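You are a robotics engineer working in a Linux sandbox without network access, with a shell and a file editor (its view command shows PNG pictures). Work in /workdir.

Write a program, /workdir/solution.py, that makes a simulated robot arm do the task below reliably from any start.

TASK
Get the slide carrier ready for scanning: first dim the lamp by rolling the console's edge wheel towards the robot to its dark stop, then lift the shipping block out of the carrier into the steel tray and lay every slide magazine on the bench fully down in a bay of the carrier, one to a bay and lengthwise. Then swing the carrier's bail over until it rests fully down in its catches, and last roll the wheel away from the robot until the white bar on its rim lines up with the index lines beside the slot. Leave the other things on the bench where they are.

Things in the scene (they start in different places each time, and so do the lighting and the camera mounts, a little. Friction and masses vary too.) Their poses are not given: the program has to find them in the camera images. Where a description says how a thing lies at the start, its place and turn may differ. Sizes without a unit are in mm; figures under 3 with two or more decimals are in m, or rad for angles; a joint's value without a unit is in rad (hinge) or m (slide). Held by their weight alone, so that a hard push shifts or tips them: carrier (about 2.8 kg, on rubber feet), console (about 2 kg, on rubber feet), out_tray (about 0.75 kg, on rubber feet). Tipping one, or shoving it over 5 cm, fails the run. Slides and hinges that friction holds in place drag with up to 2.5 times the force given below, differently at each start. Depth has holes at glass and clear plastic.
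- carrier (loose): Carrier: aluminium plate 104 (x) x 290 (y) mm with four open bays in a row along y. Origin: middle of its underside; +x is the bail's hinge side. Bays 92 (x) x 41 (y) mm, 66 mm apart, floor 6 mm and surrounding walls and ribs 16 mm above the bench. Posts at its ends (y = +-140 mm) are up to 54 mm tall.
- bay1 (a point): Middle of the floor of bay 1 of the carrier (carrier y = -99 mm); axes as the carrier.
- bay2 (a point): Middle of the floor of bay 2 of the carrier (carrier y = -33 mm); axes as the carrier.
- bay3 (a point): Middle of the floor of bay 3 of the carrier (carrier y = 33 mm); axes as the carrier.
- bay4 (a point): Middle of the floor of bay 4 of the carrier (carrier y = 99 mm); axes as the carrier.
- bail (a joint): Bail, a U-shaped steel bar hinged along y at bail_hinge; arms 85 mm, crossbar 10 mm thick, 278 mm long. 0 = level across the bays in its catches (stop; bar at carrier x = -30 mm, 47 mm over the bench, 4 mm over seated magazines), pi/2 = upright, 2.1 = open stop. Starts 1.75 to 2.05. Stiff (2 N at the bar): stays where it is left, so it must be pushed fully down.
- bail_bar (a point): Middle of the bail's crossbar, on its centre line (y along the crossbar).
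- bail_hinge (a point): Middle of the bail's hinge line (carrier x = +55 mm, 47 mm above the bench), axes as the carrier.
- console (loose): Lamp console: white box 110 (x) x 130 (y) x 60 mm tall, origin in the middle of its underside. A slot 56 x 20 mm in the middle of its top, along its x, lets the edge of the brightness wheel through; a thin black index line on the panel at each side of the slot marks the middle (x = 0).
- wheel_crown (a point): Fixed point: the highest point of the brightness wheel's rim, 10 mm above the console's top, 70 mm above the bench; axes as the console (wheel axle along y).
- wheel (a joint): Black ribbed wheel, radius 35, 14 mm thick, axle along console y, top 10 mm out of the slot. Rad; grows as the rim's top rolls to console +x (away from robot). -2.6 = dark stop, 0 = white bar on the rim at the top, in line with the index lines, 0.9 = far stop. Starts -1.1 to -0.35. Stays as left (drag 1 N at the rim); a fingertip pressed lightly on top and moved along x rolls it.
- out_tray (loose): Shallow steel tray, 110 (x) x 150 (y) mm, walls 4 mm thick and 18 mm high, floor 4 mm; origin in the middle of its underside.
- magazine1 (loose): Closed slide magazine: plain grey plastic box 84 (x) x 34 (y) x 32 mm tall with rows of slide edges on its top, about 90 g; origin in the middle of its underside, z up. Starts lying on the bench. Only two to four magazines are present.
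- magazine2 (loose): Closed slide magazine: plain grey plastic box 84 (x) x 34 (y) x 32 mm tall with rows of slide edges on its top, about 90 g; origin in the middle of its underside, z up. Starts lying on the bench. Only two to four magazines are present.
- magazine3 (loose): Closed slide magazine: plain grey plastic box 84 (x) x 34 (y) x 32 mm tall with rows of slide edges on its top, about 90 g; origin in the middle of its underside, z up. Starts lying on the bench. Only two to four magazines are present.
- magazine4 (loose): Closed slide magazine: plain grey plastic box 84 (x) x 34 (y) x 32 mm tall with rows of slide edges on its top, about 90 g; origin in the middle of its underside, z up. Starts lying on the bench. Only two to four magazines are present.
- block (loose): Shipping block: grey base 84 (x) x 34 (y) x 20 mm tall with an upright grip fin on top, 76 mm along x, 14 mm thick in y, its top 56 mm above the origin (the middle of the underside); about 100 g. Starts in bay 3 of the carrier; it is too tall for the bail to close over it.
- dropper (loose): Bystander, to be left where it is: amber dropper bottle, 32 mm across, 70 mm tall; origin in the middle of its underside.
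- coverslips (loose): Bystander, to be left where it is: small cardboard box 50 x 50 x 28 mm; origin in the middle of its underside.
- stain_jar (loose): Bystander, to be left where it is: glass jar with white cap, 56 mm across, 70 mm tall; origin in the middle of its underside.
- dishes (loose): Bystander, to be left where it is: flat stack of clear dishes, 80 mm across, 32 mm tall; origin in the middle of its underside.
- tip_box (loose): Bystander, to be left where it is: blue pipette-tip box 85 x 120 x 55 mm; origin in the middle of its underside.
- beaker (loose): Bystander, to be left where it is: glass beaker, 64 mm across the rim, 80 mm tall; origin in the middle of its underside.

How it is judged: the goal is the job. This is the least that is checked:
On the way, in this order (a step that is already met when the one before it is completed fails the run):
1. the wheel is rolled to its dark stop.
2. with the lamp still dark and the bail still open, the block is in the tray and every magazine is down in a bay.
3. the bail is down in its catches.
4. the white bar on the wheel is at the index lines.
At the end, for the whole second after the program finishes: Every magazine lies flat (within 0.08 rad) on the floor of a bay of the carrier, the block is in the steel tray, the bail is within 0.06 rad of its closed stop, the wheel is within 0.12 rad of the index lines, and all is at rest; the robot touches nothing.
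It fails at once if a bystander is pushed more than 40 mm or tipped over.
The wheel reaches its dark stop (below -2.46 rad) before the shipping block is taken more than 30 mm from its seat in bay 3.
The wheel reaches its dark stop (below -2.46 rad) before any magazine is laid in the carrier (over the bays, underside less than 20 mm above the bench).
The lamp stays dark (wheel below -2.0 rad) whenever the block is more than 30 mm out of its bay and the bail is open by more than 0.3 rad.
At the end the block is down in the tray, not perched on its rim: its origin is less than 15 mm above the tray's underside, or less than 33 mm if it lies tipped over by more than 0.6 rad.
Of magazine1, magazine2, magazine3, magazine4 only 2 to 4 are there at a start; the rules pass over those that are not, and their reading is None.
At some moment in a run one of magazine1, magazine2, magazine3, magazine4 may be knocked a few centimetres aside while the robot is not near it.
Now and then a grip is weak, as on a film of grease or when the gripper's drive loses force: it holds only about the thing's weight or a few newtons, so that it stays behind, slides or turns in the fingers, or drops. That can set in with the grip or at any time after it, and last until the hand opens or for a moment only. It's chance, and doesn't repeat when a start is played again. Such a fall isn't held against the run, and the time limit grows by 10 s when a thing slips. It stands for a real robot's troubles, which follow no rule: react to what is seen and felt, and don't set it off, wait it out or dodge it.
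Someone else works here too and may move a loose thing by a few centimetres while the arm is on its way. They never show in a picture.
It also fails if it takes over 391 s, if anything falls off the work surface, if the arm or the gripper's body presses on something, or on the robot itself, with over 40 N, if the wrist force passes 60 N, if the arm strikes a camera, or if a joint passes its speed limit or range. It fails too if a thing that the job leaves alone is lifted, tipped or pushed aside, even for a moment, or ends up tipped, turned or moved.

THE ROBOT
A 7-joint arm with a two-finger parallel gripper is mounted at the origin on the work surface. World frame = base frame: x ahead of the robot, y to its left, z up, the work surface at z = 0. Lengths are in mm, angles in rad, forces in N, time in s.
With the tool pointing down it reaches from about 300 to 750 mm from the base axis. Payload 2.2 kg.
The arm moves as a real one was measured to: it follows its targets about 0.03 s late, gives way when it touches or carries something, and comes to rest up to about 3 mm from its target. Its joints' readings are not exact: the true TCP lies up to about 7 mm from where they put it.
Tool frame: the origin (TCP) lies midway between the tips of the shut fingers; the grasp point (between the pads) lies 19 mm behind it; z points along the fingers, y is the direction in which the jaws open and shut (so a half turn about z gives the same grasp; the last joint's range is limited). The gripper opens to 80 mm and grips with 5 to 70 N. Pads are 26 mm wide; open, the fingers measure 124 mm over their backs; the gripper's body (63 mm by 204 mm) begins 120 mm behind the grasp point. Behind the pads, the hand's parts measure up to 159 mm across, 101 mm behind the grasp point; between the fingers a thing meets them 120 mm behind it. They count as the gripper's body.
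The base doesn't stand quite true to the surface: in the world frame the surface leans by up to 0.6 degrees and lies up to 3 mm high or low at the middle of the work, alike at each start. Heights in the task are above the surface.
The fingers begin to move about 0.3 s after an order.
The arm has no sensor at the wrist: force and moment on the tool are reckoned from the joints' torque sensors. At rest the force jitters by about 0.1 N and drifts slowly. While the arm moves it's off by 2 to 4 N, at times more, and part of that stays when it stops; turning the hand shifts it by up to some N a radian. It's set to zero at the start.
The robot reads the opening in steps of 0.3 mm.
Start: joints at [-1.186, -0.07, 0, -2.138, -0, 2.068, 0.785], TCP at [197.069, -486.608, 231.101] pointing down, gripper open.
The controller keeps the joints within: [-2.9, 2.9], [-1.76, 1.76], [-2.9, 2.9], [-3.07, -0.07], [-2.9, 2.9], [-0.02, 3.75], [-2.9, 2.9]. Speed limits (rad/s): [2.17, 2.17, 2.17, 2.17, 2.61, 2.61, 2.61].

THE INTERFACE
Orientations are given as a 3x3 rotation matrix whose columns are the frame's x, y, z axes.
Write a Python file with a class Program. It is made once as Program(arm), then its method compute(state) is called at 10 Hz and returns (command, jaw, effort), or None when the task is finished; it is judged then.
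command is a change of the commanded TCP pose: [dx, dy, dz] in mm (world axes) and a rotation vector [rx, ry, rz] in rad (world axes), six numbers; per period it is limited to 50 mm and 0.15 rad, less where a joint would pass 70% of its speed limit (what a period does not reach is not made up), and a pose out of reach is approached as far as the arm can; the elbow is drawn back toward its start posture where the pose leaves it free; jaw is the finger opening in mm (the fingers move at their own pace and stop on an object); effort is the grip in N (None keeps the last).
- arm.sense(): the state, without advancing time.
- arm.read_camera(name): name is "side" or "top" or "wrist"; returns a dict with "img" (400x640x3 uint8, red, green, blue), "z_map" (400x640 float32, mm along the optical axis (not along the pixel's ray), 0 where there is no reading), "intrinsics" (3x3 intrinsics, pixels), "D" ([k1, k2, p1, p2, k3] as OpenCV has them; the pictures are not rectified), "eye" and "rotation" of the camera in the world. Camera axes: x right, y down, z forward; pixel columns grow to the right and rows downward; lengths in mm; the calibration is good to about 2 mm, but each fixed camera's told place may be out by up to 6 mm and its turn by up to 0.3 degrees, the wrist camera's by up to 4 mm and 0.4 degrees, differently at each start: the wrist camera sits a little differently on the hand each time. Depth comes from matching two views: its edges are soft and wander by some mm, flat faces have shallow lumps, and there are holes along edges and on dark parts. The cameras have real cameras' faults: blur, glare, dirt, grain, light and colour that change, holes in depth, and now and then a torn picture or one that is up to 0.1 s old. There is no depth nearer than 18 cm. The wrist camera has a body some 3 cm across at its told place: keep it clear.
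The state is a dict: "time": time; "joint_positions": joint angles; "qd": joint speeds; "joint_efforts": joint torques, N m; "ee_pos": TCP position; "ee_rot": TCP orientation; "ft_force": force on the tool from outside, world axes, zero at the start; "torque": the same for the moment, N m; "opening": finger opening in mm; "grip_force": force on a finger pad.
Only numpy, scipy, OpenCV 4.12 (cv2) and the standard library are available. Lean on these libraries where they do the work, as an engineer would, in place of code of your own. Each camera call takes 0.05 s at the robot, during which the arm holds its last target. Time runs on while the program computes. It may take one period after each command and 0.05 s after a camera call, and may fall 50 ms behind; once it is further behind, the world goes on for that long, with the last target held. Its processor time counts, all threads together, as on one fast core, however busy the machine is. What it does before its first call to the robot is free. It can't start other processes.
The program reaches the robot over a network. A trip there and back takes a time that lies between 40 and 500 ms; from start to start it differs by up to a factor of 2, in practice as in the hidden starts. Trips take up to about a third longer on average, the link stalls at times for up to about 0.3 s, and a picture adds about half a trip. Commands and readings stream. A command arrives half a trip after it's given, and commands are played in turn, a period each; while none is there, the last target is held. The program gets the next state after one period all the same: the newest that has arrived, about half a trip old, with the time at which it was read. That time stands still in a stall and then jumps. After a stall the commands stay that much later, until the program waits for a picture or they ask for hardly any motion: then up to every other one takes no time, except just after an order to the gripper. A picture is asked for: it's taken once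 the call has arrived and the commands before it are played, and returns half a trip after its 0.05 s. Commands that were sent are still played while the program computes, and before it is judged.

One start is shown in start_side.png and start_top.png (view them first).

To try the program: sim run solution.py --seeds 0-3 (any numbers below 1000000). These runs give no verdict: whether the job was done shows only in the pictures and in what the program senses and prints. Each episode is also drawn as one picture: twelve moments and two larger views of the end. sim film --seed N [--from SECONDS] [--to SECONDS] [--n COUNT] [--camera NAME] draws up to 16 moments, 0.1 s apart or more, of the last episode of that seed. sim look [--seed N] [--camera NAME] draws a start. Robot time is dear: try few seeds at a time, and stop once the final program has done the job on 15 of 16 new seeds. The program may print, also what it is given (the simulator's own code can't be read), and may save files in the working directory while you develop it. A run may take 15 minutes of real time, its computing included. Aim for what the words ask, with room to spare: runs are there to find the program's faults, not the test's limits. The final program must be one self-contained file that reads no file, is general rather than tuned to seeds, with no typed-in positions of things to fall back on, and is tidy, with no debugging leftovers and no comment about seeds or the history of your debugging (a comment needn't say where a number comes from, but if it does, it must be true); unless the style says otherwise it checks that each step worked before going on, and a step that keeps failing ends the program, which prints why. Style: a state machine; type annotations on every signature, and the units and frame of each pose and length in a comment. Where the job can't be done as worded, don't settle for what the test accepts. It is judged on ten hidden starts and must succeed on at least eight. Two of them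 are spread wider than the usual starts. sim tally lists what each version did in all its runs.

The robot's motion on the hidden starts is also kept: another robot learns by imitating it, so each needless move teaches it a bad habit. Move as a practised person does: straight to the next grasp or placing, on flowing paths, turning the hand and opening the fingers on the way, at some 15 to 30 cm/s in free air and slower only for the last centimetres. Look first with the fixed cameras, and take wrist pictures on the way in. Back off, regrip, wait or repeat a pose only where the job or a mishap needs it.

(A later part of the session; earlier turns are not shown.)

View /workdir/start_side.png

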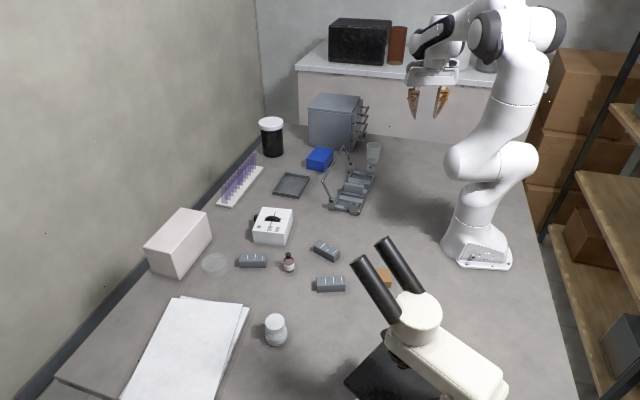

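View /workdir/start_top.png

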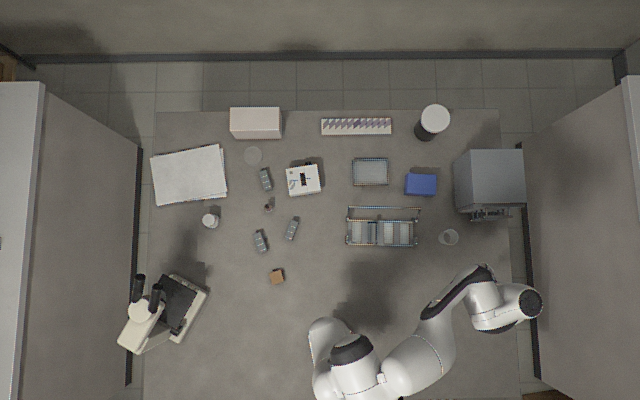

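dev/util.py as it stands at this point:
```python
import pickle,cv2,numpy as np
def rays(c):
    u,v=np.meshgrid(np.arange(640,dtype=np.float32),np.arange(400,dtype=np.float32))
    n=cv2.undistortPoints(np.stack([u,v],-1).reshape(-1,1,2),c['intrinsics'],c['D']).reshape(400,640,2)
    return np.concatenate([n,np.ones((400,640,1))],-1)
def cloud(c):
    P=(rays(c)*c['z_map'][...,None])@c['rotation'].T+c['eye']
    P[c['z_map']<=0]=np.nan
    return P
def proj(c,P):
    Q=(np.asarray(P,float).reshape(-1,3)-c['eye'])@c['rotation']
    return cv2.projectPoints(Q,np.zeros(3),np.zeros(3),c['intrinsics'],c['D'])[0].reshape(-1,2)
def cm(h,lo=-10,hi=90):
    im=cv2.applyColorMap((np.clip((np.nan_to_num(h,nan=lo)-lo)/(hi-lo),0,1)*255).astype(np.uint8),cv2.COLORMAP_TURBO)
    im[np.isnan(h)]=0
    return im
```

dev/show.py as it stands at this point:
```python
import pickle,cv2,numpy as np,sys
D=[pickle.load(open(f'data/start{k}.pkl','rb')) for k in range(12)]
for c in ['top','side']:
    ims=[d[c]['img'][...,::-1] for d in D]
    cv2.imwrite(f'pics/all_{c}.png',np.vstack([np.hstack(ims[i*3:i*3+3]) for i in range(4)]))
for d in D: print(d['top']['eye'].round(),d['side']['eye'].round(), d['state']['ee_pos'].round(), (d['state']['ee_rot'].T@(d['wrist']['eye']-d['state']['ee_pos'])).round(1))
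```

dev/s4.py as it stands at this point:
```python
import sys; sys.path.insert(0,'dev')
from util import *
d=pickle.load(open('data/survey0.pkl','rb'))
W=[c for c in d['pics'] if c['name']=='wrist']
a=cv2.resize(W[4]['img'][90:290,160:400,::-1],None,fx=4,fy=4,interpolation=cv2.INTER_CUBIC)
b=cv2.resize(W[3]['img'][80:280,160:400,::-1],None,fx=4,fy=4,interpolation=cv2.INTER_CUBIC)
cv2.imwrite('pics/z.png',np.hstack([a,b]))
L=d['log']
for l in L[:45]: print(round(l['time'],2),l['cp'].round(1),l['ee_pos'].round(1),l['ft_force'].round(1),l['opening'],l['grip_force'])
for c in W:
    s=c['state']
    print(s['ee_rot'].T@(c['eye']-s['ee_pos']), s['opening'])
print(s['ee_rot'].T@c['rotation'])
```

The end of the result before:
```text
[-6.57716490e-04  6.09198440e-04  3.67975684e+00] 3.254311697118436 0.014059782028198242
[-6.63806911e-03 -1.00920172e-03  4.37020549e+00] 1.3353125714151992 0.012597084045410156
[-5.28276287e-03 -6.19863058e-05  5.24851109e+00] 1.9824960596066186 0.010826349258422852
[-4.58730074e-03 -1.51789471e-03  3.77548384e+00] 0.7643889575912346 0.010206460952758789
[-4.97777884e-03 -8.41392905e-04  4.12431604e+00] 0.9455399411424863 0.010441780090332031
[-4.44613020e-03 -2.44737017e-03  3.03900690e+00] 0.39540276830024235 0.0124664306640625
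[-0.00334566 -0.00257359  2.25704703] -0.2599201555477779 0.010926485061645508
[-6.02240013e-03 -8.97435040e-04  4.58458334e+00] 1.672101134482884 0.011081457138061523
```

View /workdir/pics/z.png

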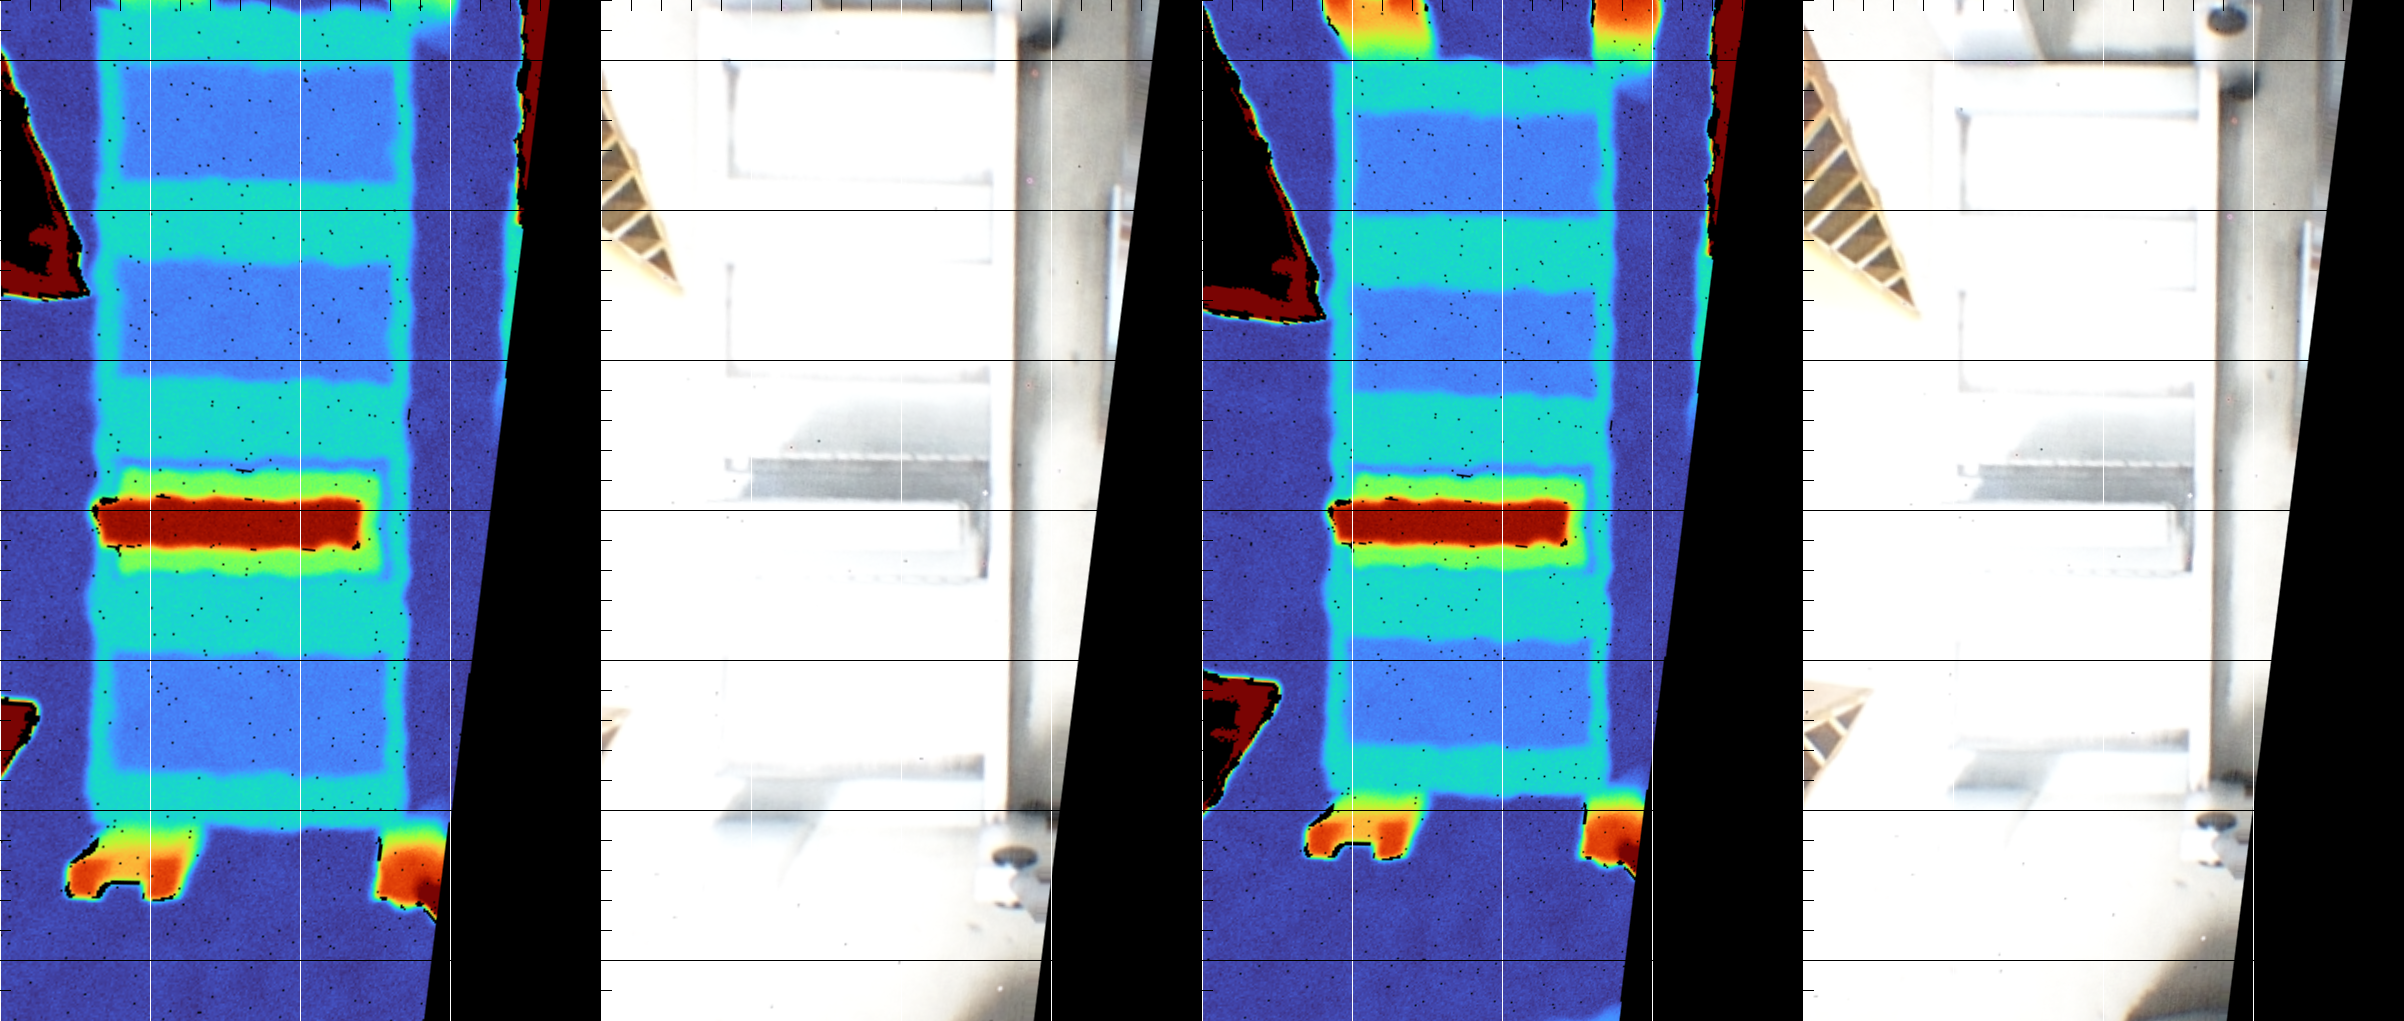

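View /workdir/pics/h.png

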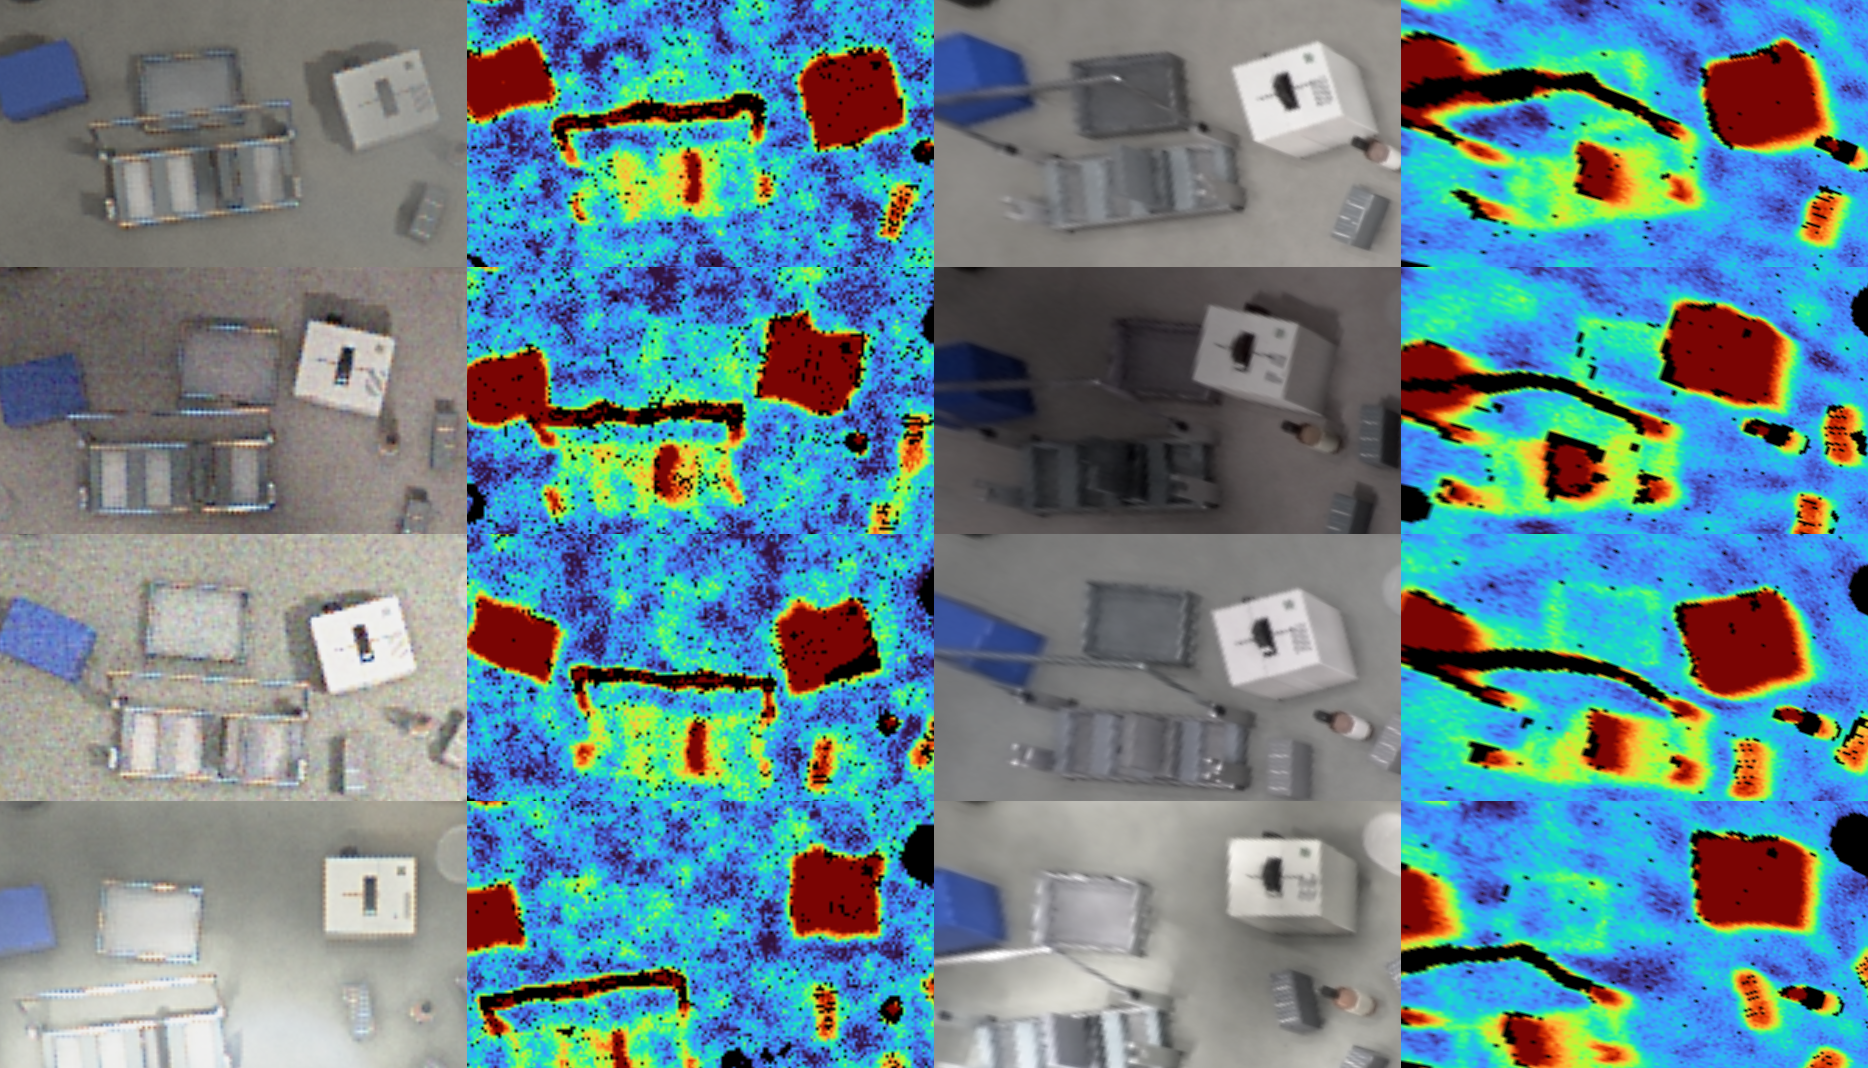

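```bash
cd /workdir; cat > dev/p1_head.py <<'EOF'
"""Get the slide carrier ready for scanning.

Order of work: dim the lamp, move the shipping block to the tray, lay every magazine in a bay,
close the bail, set the wheel to its index.  The fixed cameras give a rough map; each thing is
then measured with the wrist camera on the way in.

Lengths are in mm, angles in rad, forces in N and times in s.  "World" is the robot's base frame.
A "height" or "level" is measured from the bench, a "z" from the world origin.  The hand always
points down, so its pose is the TCP's world position and the yaw of the tool's x axis.
"""
from __future__ import annotations

from dataclasses import dataclass
from enum import Enum, auto
from typing import Any, Callable, Generator, NamedTuple, Optional, Sequence

import cv2
import numpy as np
from scipy import ndimage
from scipy.spatial.transform import Rotation

cv2.setNumThreads(1)

Array = np.ndarray


# ---------------------------------------------------------------------------------------------
# Geometry
# ---------------------------------------------------------------------------------------------

def turn(yaw: float) -> Array:
    """2x2 rotation by yaw."""
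    return np.array([[np.cos(yaw), -np.sin(yaw)], [np.sin(yaw), np.cos(yaw)]])


def pointing_down(yaw: float) -> Array:
    """Tool orientation in the world: z down, x at the given yaw."""
    c, s = np.cos(yaw), np.sin(yaw)
    return np.array([[c, s, 0.0], [s, -c, 0.0], [0.0, 0.0, -1.0]])


def fold(yaw: float, near: float) -> float:
    """Of yaw and its half turns, the one closest to near."""
    return (yaw - near + np.pi / 2) % np.pi - np.pi / 2 + near


class Pose(NamedTuple):
    """A thing's frame on the bench: origin (mm, world) and yaw of its x axis (rad, world)."""
    x: float
    y: float
    yaw: float

    @property
    def xy(self) -> Array:
        return np.array([self.x, self.y])

    def at(self, x: float, y: float) -> Array:
        """World xy of a point given in this frame (mm)."""
        return self.xy + turn(self.yaw) @ (x, y)

    def moved(self, x: float, y: float) -> Pose:
        """This frame shifted along its own axes (mm)."""
        return Pose(*self.at(x, y), self.yaw)

    def local(self, xy: Array) -> Array:
        """Coordinates in this frame (mm) of world points, shape (..., 2)."""
        return (xy - self.xy) @ turn(self.yaw)


class Box(NamedTuple):
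    """An upright box standing on the bench: middle, size and top height (mm, thing's frame)."""
    x: float
    y: float
    length: float
    width: float
    top: float

    def distance(self, local: Array) -> Array:
        """Distance (mm) from the outline to points in the thing's frame; negative inside."""
        gap = np.abs(local - (self.x, self.y)) - (self.length / 2, self.width / 2)
        return np.linalg.norm(np.maximum(gap, 0), axis=-1) + np.minimum(gap.max(axis=-1), 0)


# Shapes: mm, each in the thing's own frame, heights above the bench.
BAY_Y = (-99.0, -33.0, 33.0, 99.0)
BLOCK_BAY = 2
BAY_FLOOR, BAY_RIM = 6.0, 16.0
CARRIER_PLATE = Box(0, 0, 104, 272, BAY_FLOOR)
CARRIER = ([CARRIER_PLATE]
           + [Box(x, 0, 6, 272, BAY_RIM) for x in (-49, 49)]
           + [Box(0, y, 104, 25, BAY_RIM) for y in (-66, 0, 66)]
           + [Box(0, y, 104, 16.5, BAY_RIM) for y in (-127.75, 127.75)])
HINGE_X, HINGE_HEIGHT, BAIL_ARM, BAR_RADIUS, BAIL_HALF_SPAN = 55.0, 47.0, 85.0, 5.0, 146.0
TRAY_FLOOR, TRAY_RIM = 4.0, 18.0
TRAY_PLATE = Box(0, 0, 110, 150, TRAY_FLOOR)
TRAY = ([TRAY_PLATE]
        + [Box(x, 0, 4, 150, TRAY_RIM) for x in (-53, 53)]
        + [Box(0, y, 110, 4, TRAY_RIM) for y in (-73, 73)])
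CONSOLE = Box(0, 0, 110, 130, 60)
WHEEL_RADIUS, WHEEL_AXLE = 35.0, 35.0
MAGAZINE = Box(0, 0, 84, 34, 32)
BLOCK_BASE, BLOCK_FIN = Box(0, 0, 84, 34, 20), Box(0, 0, 76, 14, 56)

# Fingers (mm, tool frame): wedges that end in an edge along x.
PAD_HALF = 13.0
FINGER_TAPER = 0.48        # thickness gained per mm behind the tip, along the pad
FINGER_THICKNESS = 22.0    # at the end of the pad
REACH = (270.0, 810.0)     # mm from the base axis: where things to be handled are looked for


EOF
cat > dev/p2_vision.py <<'EOF'
# ---------------------------------------------------------------------------------------------
# Perception
# ---------------------------------------------------------------------------------------------

class View:
    """A rectified picture with each pixel's world point and its height above the bench."""

    def __init__(self, shot: dict[str, Any], eye_shift: Array, roughness: float) -> None:
        """eye_shift (mm, world) corrects the camera's place; roughness (mm) is its depth noise."""
        self.K = np.asarray(shot["intrinsics"], float)
        self.rot = np.asarray(shot["rotation"], float)
        self.eye = np.asarray(shot["eye"], float) + eye_shift
        rows, cols = shot["z_map"].shape
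        maps = cv2.initUndistortRectifyMap(self.K, np.asarray(shot["D"], float), None, self.K,
                                           (cols, rows), cv2.CV_32FC1)
        self.img = cv2.remap(shot["img"], *maps, cv2.INTER_LINEAR, borderMode=cv2.BORDER_REPLICATE)
        depth = cv2.remap(shot["z_map"], *maps, cv2.INTER_NEAREST)
        depth[depth <= 0] = np.nan
        axes = (self.rot @ np.linalg.inv(self.K)).astype(np.float32)
        u = np.arange(cols, dtype=np.float32)[None, :, None]
        v = np.arange(rows, dtype=np.float32)[:, None, None]
        self.rays = u * axes[:, 0] + (v * axes[:, 1] + axes[:, 2])
        self.points = self.rays * depth[..., None] + self.eye.astype(np.float32)
        self.plane = self._fit_bench(roughness)
        a, b, c = self.plane.astype(np.float32)
        self.height = self.points[..., 2] - a * self.points[..., 0] - b * self.points[..., 1] - c
        # The same heights with pinholes and thin gaps closed; wide holes stay NaN.
        known = np.isfinite(self.height)
        cover = cv2.GaussianBlur(known.astype(np.float32), (0, 0), 1.5)
        mean = cv2.GaussianBlur(np.where(known, self.height, 0), (0, 0), 1.5) / (cover + 1e-6)
        self.filled = np.where(known, self.height, np.where(cover > 0.25, mean, np.nan))

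    def _fit_bench(self, roughness: float) -> Array:
        """(a, b, c) of the bench plane z = a x + b y + c (mm, world)."""
        points = self.points[::5, ::5].reshape(-1, 3).astype(float)
        points = points[(np.abs(points[:, 2]) < 25) & (points[:, 0] > 100)
                        & (np.hypot(points[:, 0], points[:, 1]) < REACH[1] + 80)]
        if len(points) < 50:
            return np.zeros(3)
        basis = np.c_[points[:, :2], np.ones(len(points))]
        plane = np.array([0.0, 0.0, np.percentile(points[:, 2], 25)])
        for band in (2.0, 1.5, 1.2, 1.0, 1.0):
            near = np.abs(points[:, 2] - basis @ plane) < band * roughness
            plane = np.linalg.lstsq(basis[near], points[near, 2], rcond=None)[0]
        return plane

    def bench_z(self, xy: Array) -> Array:
        """World z (mm) of the bench under world points xy."""
        return xy @ self.plane[:2] + self.plane[2]

    def pixels(self, points: Array) -> Array:
        """Pixel (column, row) of world points (mm)."""
        seen = (points - self.eye) @ self.rot @ self.K.T
        return seen[..., :2] / seen[..., 2:]

    def sample(self, image: Array, points: Array) -> Array:
        """Values of a one-channel image at world points (mm); NaN outside the picture."""
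        at = self.pixels(points)
        return ndimage.map_coordinates(image, [at[..., 1], at[..., 0]], order=1, cval=np.nan)

    def lift(self, xy: Array, level: float | Array) -> Array:
        """World points at the given heights (mm) over world xy."""
        return np.concatenate([xy, (self.bench_z(xy) + level)[..., None]], axis=-1)

    def crossing(self, rays: Array, level: float) -> Array:
        """World xy (mm) where rays pass the given height."""
        drop = self.eye[2] - self.bench_z(self.eye[:2]) - level
        sink = rays[..., :2] @ self.plane[:2] - rays[..., 2]
        return self.eye[:2] + rays[..., :2] * (drop / sink)[..., None]

    def plan(self, image: Array, level: float, frame: Pose, half: int, cell: float) -> Array:
        """The image seen from above at a height, on 2 * half + 1 square cells (mm) about frame."""
        grid = np.eye(3)
        grid[:2, :2] = turn(frame.yaw) * cell
        grid[:2, 2] = frame.at(-half * cell, -half * cell)
        raise_ = np.array([[1, 0, 0], [0, 1, 0], self.plane + (0, 0, level)])
        warp = self.K @ self.rot.T @ (raise_ - np.outer(self.eye, (0, 0, 1))) @ grid
        return cv2.warpPerspective(image, warp, (2 * half + 1, 2 * half + 1),
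                                   flags=cv2.INTER_LINEAR | cv2.WARP_INVERSE_MAP)

    def at_level(self, level: float, band: float, hidden: float = np.inf) -> Array:
        """Per pixel +1 at a height, falling to -1 a band away; 0 in holes and above hidden (mm)."""
        vote = np.clip(2 - 3 * np.abs(self.filled - level) / band, -1, 1)
        return np.where(self.filled < hidden, vote, 0).astype(np.float32)

    def tint(self) -> tuple[Array, Array]:
        """Per pixel how much redder than blue it is than the bench, and its relative brightness."""
        rgb = cv2.GaussianBlur(self.img, (0, 0), 1.2).astype(np.float32) + 8
        bench = np.abs(self.height[::4, ::4]) < 6
        rgb /= np.median(rgb[::4, ::4][bench], axis=0) if bench.any() else 128
        return (rgb[..., 0] - rgb[..., 2]) / (rgb[..., 0] + rgb[..., 2]), rgb[..., 1]

    def thin_lines(self) -> Array:
        """Per pixel 0 to 1: how strongly it lies on a thin line or an edge in the colour picture."""
        rgb = np.log(self.img.astype(np.float32) + 20)
        detail = np.abs(cv2.GaussianBlur(rgb, (0, 0), 0.6) - cv2.GaussianBlur(rgb, (0, 0), 2.0))
        detail = detail[..., 0] + detail[..., 1] + detail[..., 2]
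        return np.tanh(detail / (3 * np.median(detail[::4, ::4]) + 0.05)).astype(np.float32)


class Patch(NamedTuple):
    """A rectangle (mm, thing's frame) whose mean vote counts towards a score with a weight."""
    x: float
    y: float
    length: float
    width: float
    weight: float


class Layer(NamedTuple):
    """Per-pixel votes of one view, read at one height (mm) over a set of patches."""
    view: View
    level: float
    votes: Array
    patches: Sequence[Patch]


def outlined(box: Box, margin: float, weight: float = 1.0) -> list[Patch]:
    """Patches worth weight when the votes are +1 on a box and -1 in a margin (mm) around it."""
    inner = box.length * box.width
    outer = (box.length + 2 * margin) * (box.width + 2 * margin)
    return [Patch(box.x, box.y, box.length, box.width, weight / 2 * outer / (outer - inner)),
            Patch(box.x, box.y, box.length + 2 * margin, box.width + 2 * margin,
                  -weight / 2 * outer / (outer - inner))]


def scan(layers: Sequence[Layer], centre: Array, radius: float, yaws: Array,
         cell: float) -> list[tuple[float, Pose]]:
    """Score all poses within radius (mm) of a world point; the distinct peaks, best first."""
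    span = int(radius / cell)
    pad = 2 + int(max(max(abs(p.x) + p.length / 2, abs(p.y) + p.width / 2)
                      for layer in layers for p in layer.patches) / cell)
    size = 2 * span + 1
    peaks = []
    for yaw in yaws:
        frame = Pose(*centre, yaw)
        score = np.zeros((size, size), np.float32)
        for layer in layers:
            plan = layer.view.plan(layer.votes, layer.level, frame, span + pad, cell)
            sums = cv2.integral(plan, sdepth=cv2.CV_32F)
            for p in layer.patches:
                x0, x1, y0, y1 = (int(round(edge / cell + 0.5)) + pad for edge in (
                    p.x - p.length / 2, p.x + p.length / 2, p.y - p.width / 2, p.y + p.width / 2))
                strip = sums[y1:y1 + size] - sums[y0:y0 + size]
                score += (strip[:, x1:x1 + size] - strip[:, x0:x0 + size]) * np.float32(
                    p.weight / max((x1 - x0) * (y1 - y0), 1))
        rows, cols = np.nonzero((score >= cv2.dilate(score, np.ones((9, 9)))) & (score > 0.1))
        for i in np.argsort(-score[rows, cols])[:14]:
            pose = frame.moved((cols[i] - span) * cell, (rows[i] - span) * cell)
            if (REACH[0] < np.linalg.norm(pose.xy) < REACH[1]
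                    and np.linalg.norm(pose.xy - centre) <= radius):
                peaks.append((float(score[rows[i], cols[i]]), pose))
    distinct: list[tuple[float, Pose]] = []
    for value, pose in sorted(peaks, reverse=True):
        if all(np.hypot(pose.x - other.x, pose.y - other.y) > 32 for _, other in distinct):
            distinct.append((value, pose))
    return distinct


def refine(view: View, boxes: Sequence[Box], pose: Pose, ceiling: float) -> tuple[Pose, float]:
    """Fit a shape to the wrist depth by drawing it and comparing.

    boxes[0] spans the outline; what is seen above ceiling (mm) is something else and is ignored.
    Returns the pose and the share of the pixels on and around the shape that agree with it.
    """
    base, top = boxes[0], max(box.top for box in boxes)
    corners = np.array([pose.at(i * (base.length / 2 + 14), j * (base.width / 2 + 14))
                        for i in (-1, 1) for j in (-1, 1)])
    extent = view.pixels(np.vstack([view.lift(corners, 0.0), view.lift(corners, top)]))
    u0, v0 = np.maximum(extent.min(axis=0), 0).astype(int)
    u1, v1 = np.maximum(extent.max(axis=0), 0).astype(int)
    window = np.s_[v0:v1:2, u0:u1:2]
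    seen = view.filled[window]
    if min(seen.shape) < 8:
        return pose, 0.0
    foot = view.crossing(view.rays[window], 0.0)
    rise = (view.crossing(view.rays[window], 1.0) - foot).astype(np.float32)
    usable = ~cv2.dilate((~(seen < ceiling)).astype(np.uint8), np.ones((3, 3))).astype(bool)
    usable &= np.minimum(*(base.distance(pose.local(foot + h * rise)) for h in (0, top))) < 9
    if usable.sum() < 150:
        return pose, 0.0
    foot = foot.astype(np.float32)

    def draw(guess: Array) -> Array:
        axes = turn(guess[2]).astype(np.float32)
        start, step = (foot - guess[:2].astype(np.float32)) @ axes, rise @ axes
        per_mm = 1 / np.where(np.abs(step) < 1e-4, np.float32(1e-4), step)
        (sx, sy), (px, py) = np.moveaxis(start, -1, 0).copy(), np.moveaxis(per_mm, -1, 0).copy()
        drawn = np.zeros(seen.shape, np.float32)
        for box in boxes:
            # Heights between which each ray is over the box; depth makes things a little fat.
            mid_x, half_x = (box.x - sx) * px, (box.length / 2 + 0.7) * np.abs(px)
            mid_y, half_y = (box.y - sy) * py, (box.width / 2 + 0.7) * np.abs(py)
            enter = np.minimum(np.minimum(mid_x + half_x, mid_y + half_y), box.top)
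            np.maximum(drawn, enter * (enter >= np.maximum(mid_x - half_x, mid_y - half_y)), drawn)
        return cv2.GaussianBlur(drawn, (0, 0), 1.0)[usable]

    measured = cv2.GaussianBlur(np.where(seen < ceiling, seen, 0), (0, 0), 0.5)[usable]
    guess = np.array(pose)
    probes = np.diag([1.5, 1.5, 3.0 / max(base.length, base.width)])
    slopes = np.stack([(draw(guess + d) - draw(guess - d)) / 2 for d in probes], axis=1)
    for _ in range(8):
        error = measured - draw(guess)
        weighted = slopes / (1 + (error[:, None] / (0.5 * top)) ** 2)
        step = np.linalg.solve(weighted.T @ slopes + np.eye(3), weighted.T @ error)
        guess += np.clip(step, -1.5, 1.5) @ probes
        if np.abs(step).max() < 0.05:
            break
    return Pose(*guess), float(np.mean(np.abs(measured - draw(guess)) < 2 + 0.12 * top))


# The fixed cameras: rough poses anywhere in reach.

WORK_CENTRE, WORK_RADIUS = np.array([np.mean(REACH), 0.0]), 640.0    # mm, world: covers REACH
AWAY = np.arange(-1.0, 1.01, 0.1)               # yaws of a frame whose x points away from the robot
ANY_YAW = np.arange(-np.pi / 2, np.pi / 2, np.pi / 20)


def spot_console(top: View) -> Optional[Pose]:
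    """The console: a box of its size that is not blue."""
    redness, _ = top.tint()
    votes = np.where(redness < -0.2, np.float32(-1), top.at_level(CONSOLE.top, 28))
    peaks = scan([Layer(top, CONSOLE.top, votes, outlined(CONSOLE, 16))],
                 WORK_CENTRE, WORK_RADIUS, AWAY[2:-2], 5.0)
    return peaks[0][1] if peaks and peaks[0][0] > 0.45 else None


def spot_carrier(top: View) -> Optional[Pose]:
    """The carrier: a low plate with a post at each end and the open bail's bar high behind it."""
    high = np.where(top.height < 45, 0, 1).astype(np.float32)
    bar_x = HINGE_X + 27
    layers = [
        Layer(top, 12.0, np.clip(np.nan_to_num(top.filled) / 6 - 1, -1.5, 1.5),
              outlined(CARRIER_PLATE, 24, 0.6)),
        Layer(top, HINGE_HEIGHT + BAIL_ARM - 5, high,
              [Patch(bar_x, 0, 20, 280, 0.6), Patch(bar_x - 28, 0, 16, 220, -0.3),
               Patch(bar_x + 28, 0, 16, 280, -0.3)]),
        Layer(top, 50.0, top.at_level(50, 30),
              [Patch(-30, y, 30, 12, 0.05) for y in (-140, 140)]
              + outlined(BLOCK_FIN._replace(y=BAY_Y[BLOCK_BAY]), 12, 0.3))]
    peaks = scan(layers, WORK_CENTRE, WORK_RADIUS, AWAY, 5.0)
    return peaks[0][1] if peaks and peaks[0][0] > 0.4 else None


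def spot_trays(views: Sequence[View], carrier: Pose) -> list[Pose]:
    """Likely trays, best first: a thin rectangular rim around a plain, low floor."""
    rim = ([Patch(x, 0, 10, 150, 0.25) for x in (-53, 53)]
           + [Patch(0, y, 110, 10, 0.25) for y in (-73, 73)] + [Patch(0, 0, 70, 110, -0.6)])
    layers = [Layer(view, 12.0, view.thin_lines() / len(views), rim) for view in views]
    layers.append(Layer(views[0], TRAY_FLOOR, views[0].at_level(6, 24), [Patch(0, 0, 100, 140, 0.3)]))
    return [pose for _, pose in scan(layers, WORK_CENTRE, WORK_RADIUS, ANY_YAW, 5.0)
            if CARRIER_PLATE.distance(carrier.local(pose.xy)) > 45][:3]


def spot_magazines(views: Sequence[View]) -> list[tuple[float, Pose]]:
    """Grey boxes of a magazine's size, with their scores, best first."""
    layers = []
    for view in views:
        redness, _ = view.tint()
        votes = np.clip(np.minimum((view.filled - 16) / 7, (52 - view.filled) / 7), -1, 1)
        votes = np.where(np.abs(redness) > 0.16, np.float32(-1), np.nan_to_num(votes))
        layers.append(Layer(view, MAGAZINE.top - 6, votes / len(views), outlined(MAGAZINE, 14)))
    return scan(layers, WORK_CENTRE, WORK_RADIUS, ANY_YAW, 4.0)


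# The wrist camera: exact poses near a rough one.

def find_box(view: View, boxes: Sequence[Box], centre: Array, radius: float,
             yaws: Array) -> list[Pose]:
    """Poses within radius (mm) of centre at which a solid shape fits; its last box is the top."""
    crown = boxes[-1]
    votes = view.at_level(crown.top, 12, hidden=crown.top + 25)
    poses = []
    for value, pose in scan([Layer(view, crown.top, votes, outlined(crown, 8))],
                            centre, radius, yaws, 2.5)[:4]:
        if value > 0.5:
            pose, agreement = refine(view, boxes, pose, crown.top + 5)
            if agreement > 0.5:
                poses.append(pose)
    return poses


def find_carrier(view: View, rough: Pose) -> Optional[Pose]:
    """The carrier, by its ribs and walls, whatever is in the bays."""
    frame = CARRIER_PLATE._replace(top=BAY_RIM)
    patches = ([Patch(*box[:4], 0.07) for box in CARRIER[1:]]
               + [Patch(0, y, 88, 37, -0.06) for y in BAY_Y]
               + [Patch(x, 0, 10, frame.width, -0.08) for x in (-59, 59)]
               + [Patch(10, y, 50, 50, -0.1) for y in (-164, 164)])
    votes = view.at_level(BAY_RIM, 8, hidden=66)
    for _, pose in scan([Layer(view, BAY_RIM, votes, patches)], rough.xy, 80.0,
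                        rough.yaw + np.arange(-0.32, 0.33, 0.04), 2.5)[:2]:
        pose, agreement = refine(view, CARRIER, pose, BAY_RIM + 4)
        if agreement > 0.8:
            return pose
    return None


def find_tray(view: View, rough: Pose) -> Optional[Pose]:
    """The tray, by its rim and its raised floor."""
    votes = np.where(view.filled < 24, np.clip(view.filled / 4 - 0.5, -1, 3), 0).astype(np.float32)
    patches = ([Patch(x, 0, 5, 150, 0.08) for x in (-53, 53)]
               + [Patch(0, y, 110, 5, 0.08) for y in (-73, 73)]
               + [Patch(x, 0, 8, 150, -0.08) for x in (-64, 64)]
               + [Patch(0, y, 110, 8, -0.08) for y in (-84, 84)])
    for value, pose in scan([Layer(view, 15.0, votes, patches)], rough.xy, 80.0,
                            rough.yaw + np.arange(-0.42, 0.43, 0.06), 2.5)[:2]:
        pose, agreement = refine(view, TRAY, pose, TRAY_RIM + 4)
        if value > 0.3 and agreement > 0.75:
            return pose
    return None


def mount_error(view: View, tcp: Array, tool: Array, opening: float) -> Array:
    """How far (mm, tool frame) the wrist camera sits from its told place, going by the fingers.

    The open fingers' outline is slid over the picture until it lies on the strongest edges.
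    """
    rgb = np.log(cv2.GaussianBlur(cv2.medianBlur(view.img, 3).astype(np.float32), (0, 0), 1.0) + 20)
    steps = np.arange(-7.0, 7.01, 0.25)
    shifts = np.stack(np.meshgrid(steps, steps, [0.0], indexing="ij"), axis=-1).reshape(-1, 1, 3)
    behind, across = np.linspace(5, 42, 12), np.linspace(-10, 10, 12)
    errors = []
    for side in (-1, 1):
        pad = np.full(12, side * opening / 2)
        edges = (np.c_[across, pad, 0 * pad],
                 np.c_[np.full(12, -PAD_HALF), pad, -behind],
                 np.c_[np.full(12, PAD_HALF), pad + side * FINGER_TAPER * behind, -behind])
        inside = view.pixels(tcp + tool @ (0, side * (opening / 2 + 3), -25))
        score = np.zeros(len(shifts))
        for edge in edges:
            at = view.pixels(tcp + (edge - shifts) @ tool.T).astype(np.float32)
            along = at[len(at) // 2, -1] - at[len(at) // 2, 0]
            normal = np.array([-along[1], along[0]]) / np.linalg.norm(along)
            normal *= 2 * np.sign(normal @ (inside - at[len(at) // 2, 6]))
            within, without = (cv2.remap(rgb, at + n.astype(np.float32), None, cv2.INTER_LINEAR)
                               for n in (normal, -normal))
            step = (within - without).mean(axis=1)
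            orange = np.maximum(step[:, 0] - step[:, 2], 0)
            score += np.sqrt(orange + 0.2 * np.abs(step[:, 1]))
        errors.append(shifts[np.argmax(score), 0])
    return np.mean(errors, axis=0)


EOF
cat > dev/t1.py <<'EOF'
import sys,time; sys.path.insert(0,'dev')
from util import *
open('dev/_v.py','w').write(open('dev/p1_head.py').read()+open('dev/p2_vision.py').read())
from _v import *
np.set_printoptions(precision=2,suppress=True,linewidth=200)
def box(im,v,pose,b,col):
    c=np.array([pose.at(b.x+i*b.length/2,b.y+j*b.width/2) for i,j in ((1,1),(1,-1),(-1,-1),(-1,1))])
    cv2.polylines(im,[(v.pixels(v.lift(c,b.top))*2*16).astype(np.int32)],True,col,1,cv2.LINE_AA,4)
ims=[]
for k in range(12):
    d=pickle.load(open(f'data/start{k}.pkl','rb'))
    t=[time.process_time()]
    T=View(d['top'],np.zeros(3),6); S=View(d['side'],np.zeros(3),6); t.append(time.process_time())
    con=spot_console(T);t.append(time.process_time()); car=spot_carrier(T);t.append(time.process_time()); tr=spot_trays([T,S],car);t.append(time.process_time()); mg=spot_magazines([T,S]);t.append(time.process_time())
    s=d['state']; me=mount_error(View(d['wrist'],np.zeros(3),2),s['ee_pos'],s['ee_rot'],80);t.append(time.process_time())
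    print(k,np.array(con),np.array(car),np.array(tr[0]),car.local(tr[0].xy),np.array([m[0] for m in mg[:8]]),me)
    im=cv2.resize(T.img[...,::-1],None,fx=2,fy=2)
    box(im,T,con,CONSOLE,(0,0,255)); box(im,T,car,CARRIER_PLATE,(0,255,0)); box(im,T,tr[0],TRAY_PLATE,(255,0,0))
    for sc,p in mg[:7]:
        box(im,T,p,MAGAZINE,(0,255,255)); cv2.putText(im,f'{sc:.2f}',tuple((T.pixels(T.lift(p.xy,30.))*2+10).astype(int).tolist()),0,.4,(0,255,255))
    ims.append(im[200:620,300:1000])
print(np.diff(t))
cv2.imwrite('pics/z.png',np.vstack([np.hstack(ims[i*3:i*3+3]) for i in range(4)]))
EOF
python3 dev/t1.py
```

View /workdir/pics/z.png

```text
0 [640.17 120.79  -0.3 ] [ 526.02 -139.3    -0.1 ] [755.   -40.    -1.57] [217.92 121.66] [0.6  0.6  0.37 0.37 0.35 0.32 0.32 0.31] [ 3.62 -1.38  0.  ]
1 [644.46  60.73   0.1 ] [ 415. -245.   -0.] [ 617.79 -139.55    0.16] [202.79 105.45] [0.61 0.55 0.49 0.46 0.39 0.37 0.37 0.35] [ 1.62 -0.5   0.  ]
2 [665.67 -33.64  -0.3 ] [ 482.36 -226.89    0.1 ] [ 655. -225.    0.] [171.96 -15.36] [0.65 0.59 0.56 0.5  0.4  0.38 0.36 0.34] [2.75 2.5  0.  ]
3 [637.35 102.71  -0.2 ] [ 463.81 -208.44   -0.1 ] [ 655. -240.    0.] [193.39 -12.32] [0.65 0.64 0.52 0.44 0.38 0.37 0.36 0.36] [ 3.38 -1.25  0.  ]
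4 [650. 155.  -0.] [ 515.54 -243.78   -0.1 ] [705. -60.   0.] [170.17 201.77] [0.64 0.58 0.58 0.57 0.43 0.38 0.37 0.36] [-0.38 -0.5   0.  ]
5 [641.    62.64   0.3 ] [ 480. -175.   -0.] [ 655. -110.    0.] [175.  65.] [0.63 0.61 0.6  0.59 0.42 0.38 0.37 0.35] [ 2.12 -1.25  0.  ]
6 [618.15 127.84  -0.1 ] [ 453.39 -111.91   -0.1 ] [ 630.26 -122.39    0.16] [177.02   7.23] [0.64 0.6  0.58 0.39 0.38 0.37 0.36 0.36] [-2.25 -1.5   0.  ]
7 [644.51  90.02  -0.1 ] [ 460. -270.   -0.] [ 625. -215.    0.] [165.  55.] [0.62 0.6  0.6  0.6  0.41 0.4  0.38 0.37] [1.38 0.62 0.  ]
8 [619.13  87.54  -0.1 ] [444.49 -49.78   0.1 ] [ 640. -285.    0.] [ 171.05 -253.56] [0.62 0.59 0.58 0.45 0.38 0.38 0.36 0.34] [2.38 0.88 0.  ]
9 [623.57  84.06  -0.3 ] [ 482.83 -131.36    0.1 ] [ 666.14 -157.2     0.16] [179.82 -44.01] [0.64 0.6  0.6  0.42 0.38 0.36 0.36 0.34] [ 0.88 -2.    0.  ]
10 [634.6   85.88  -0.3 ] [ 413.06 -213.39   -0.1 ] [ 613.63 -145.27    0.16] [192.77  87.81] [0.67 0.61 0.58 0.43 0.42 0.41 0.37 0.36] [3.   2.12 0.  ]
11 [650. 100.  -0.] [ 419.52 -249.22   -0.1 ] [ 612.62 -223.5     0.31] [189.57  44.87] [0.61 0.55 0.53 0.46 0.42 0.41 0.38 0.37] [ 4.   -1.88  0.  ]
[0.03 0.02 0.1  0.09 0.08 0.04]
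```

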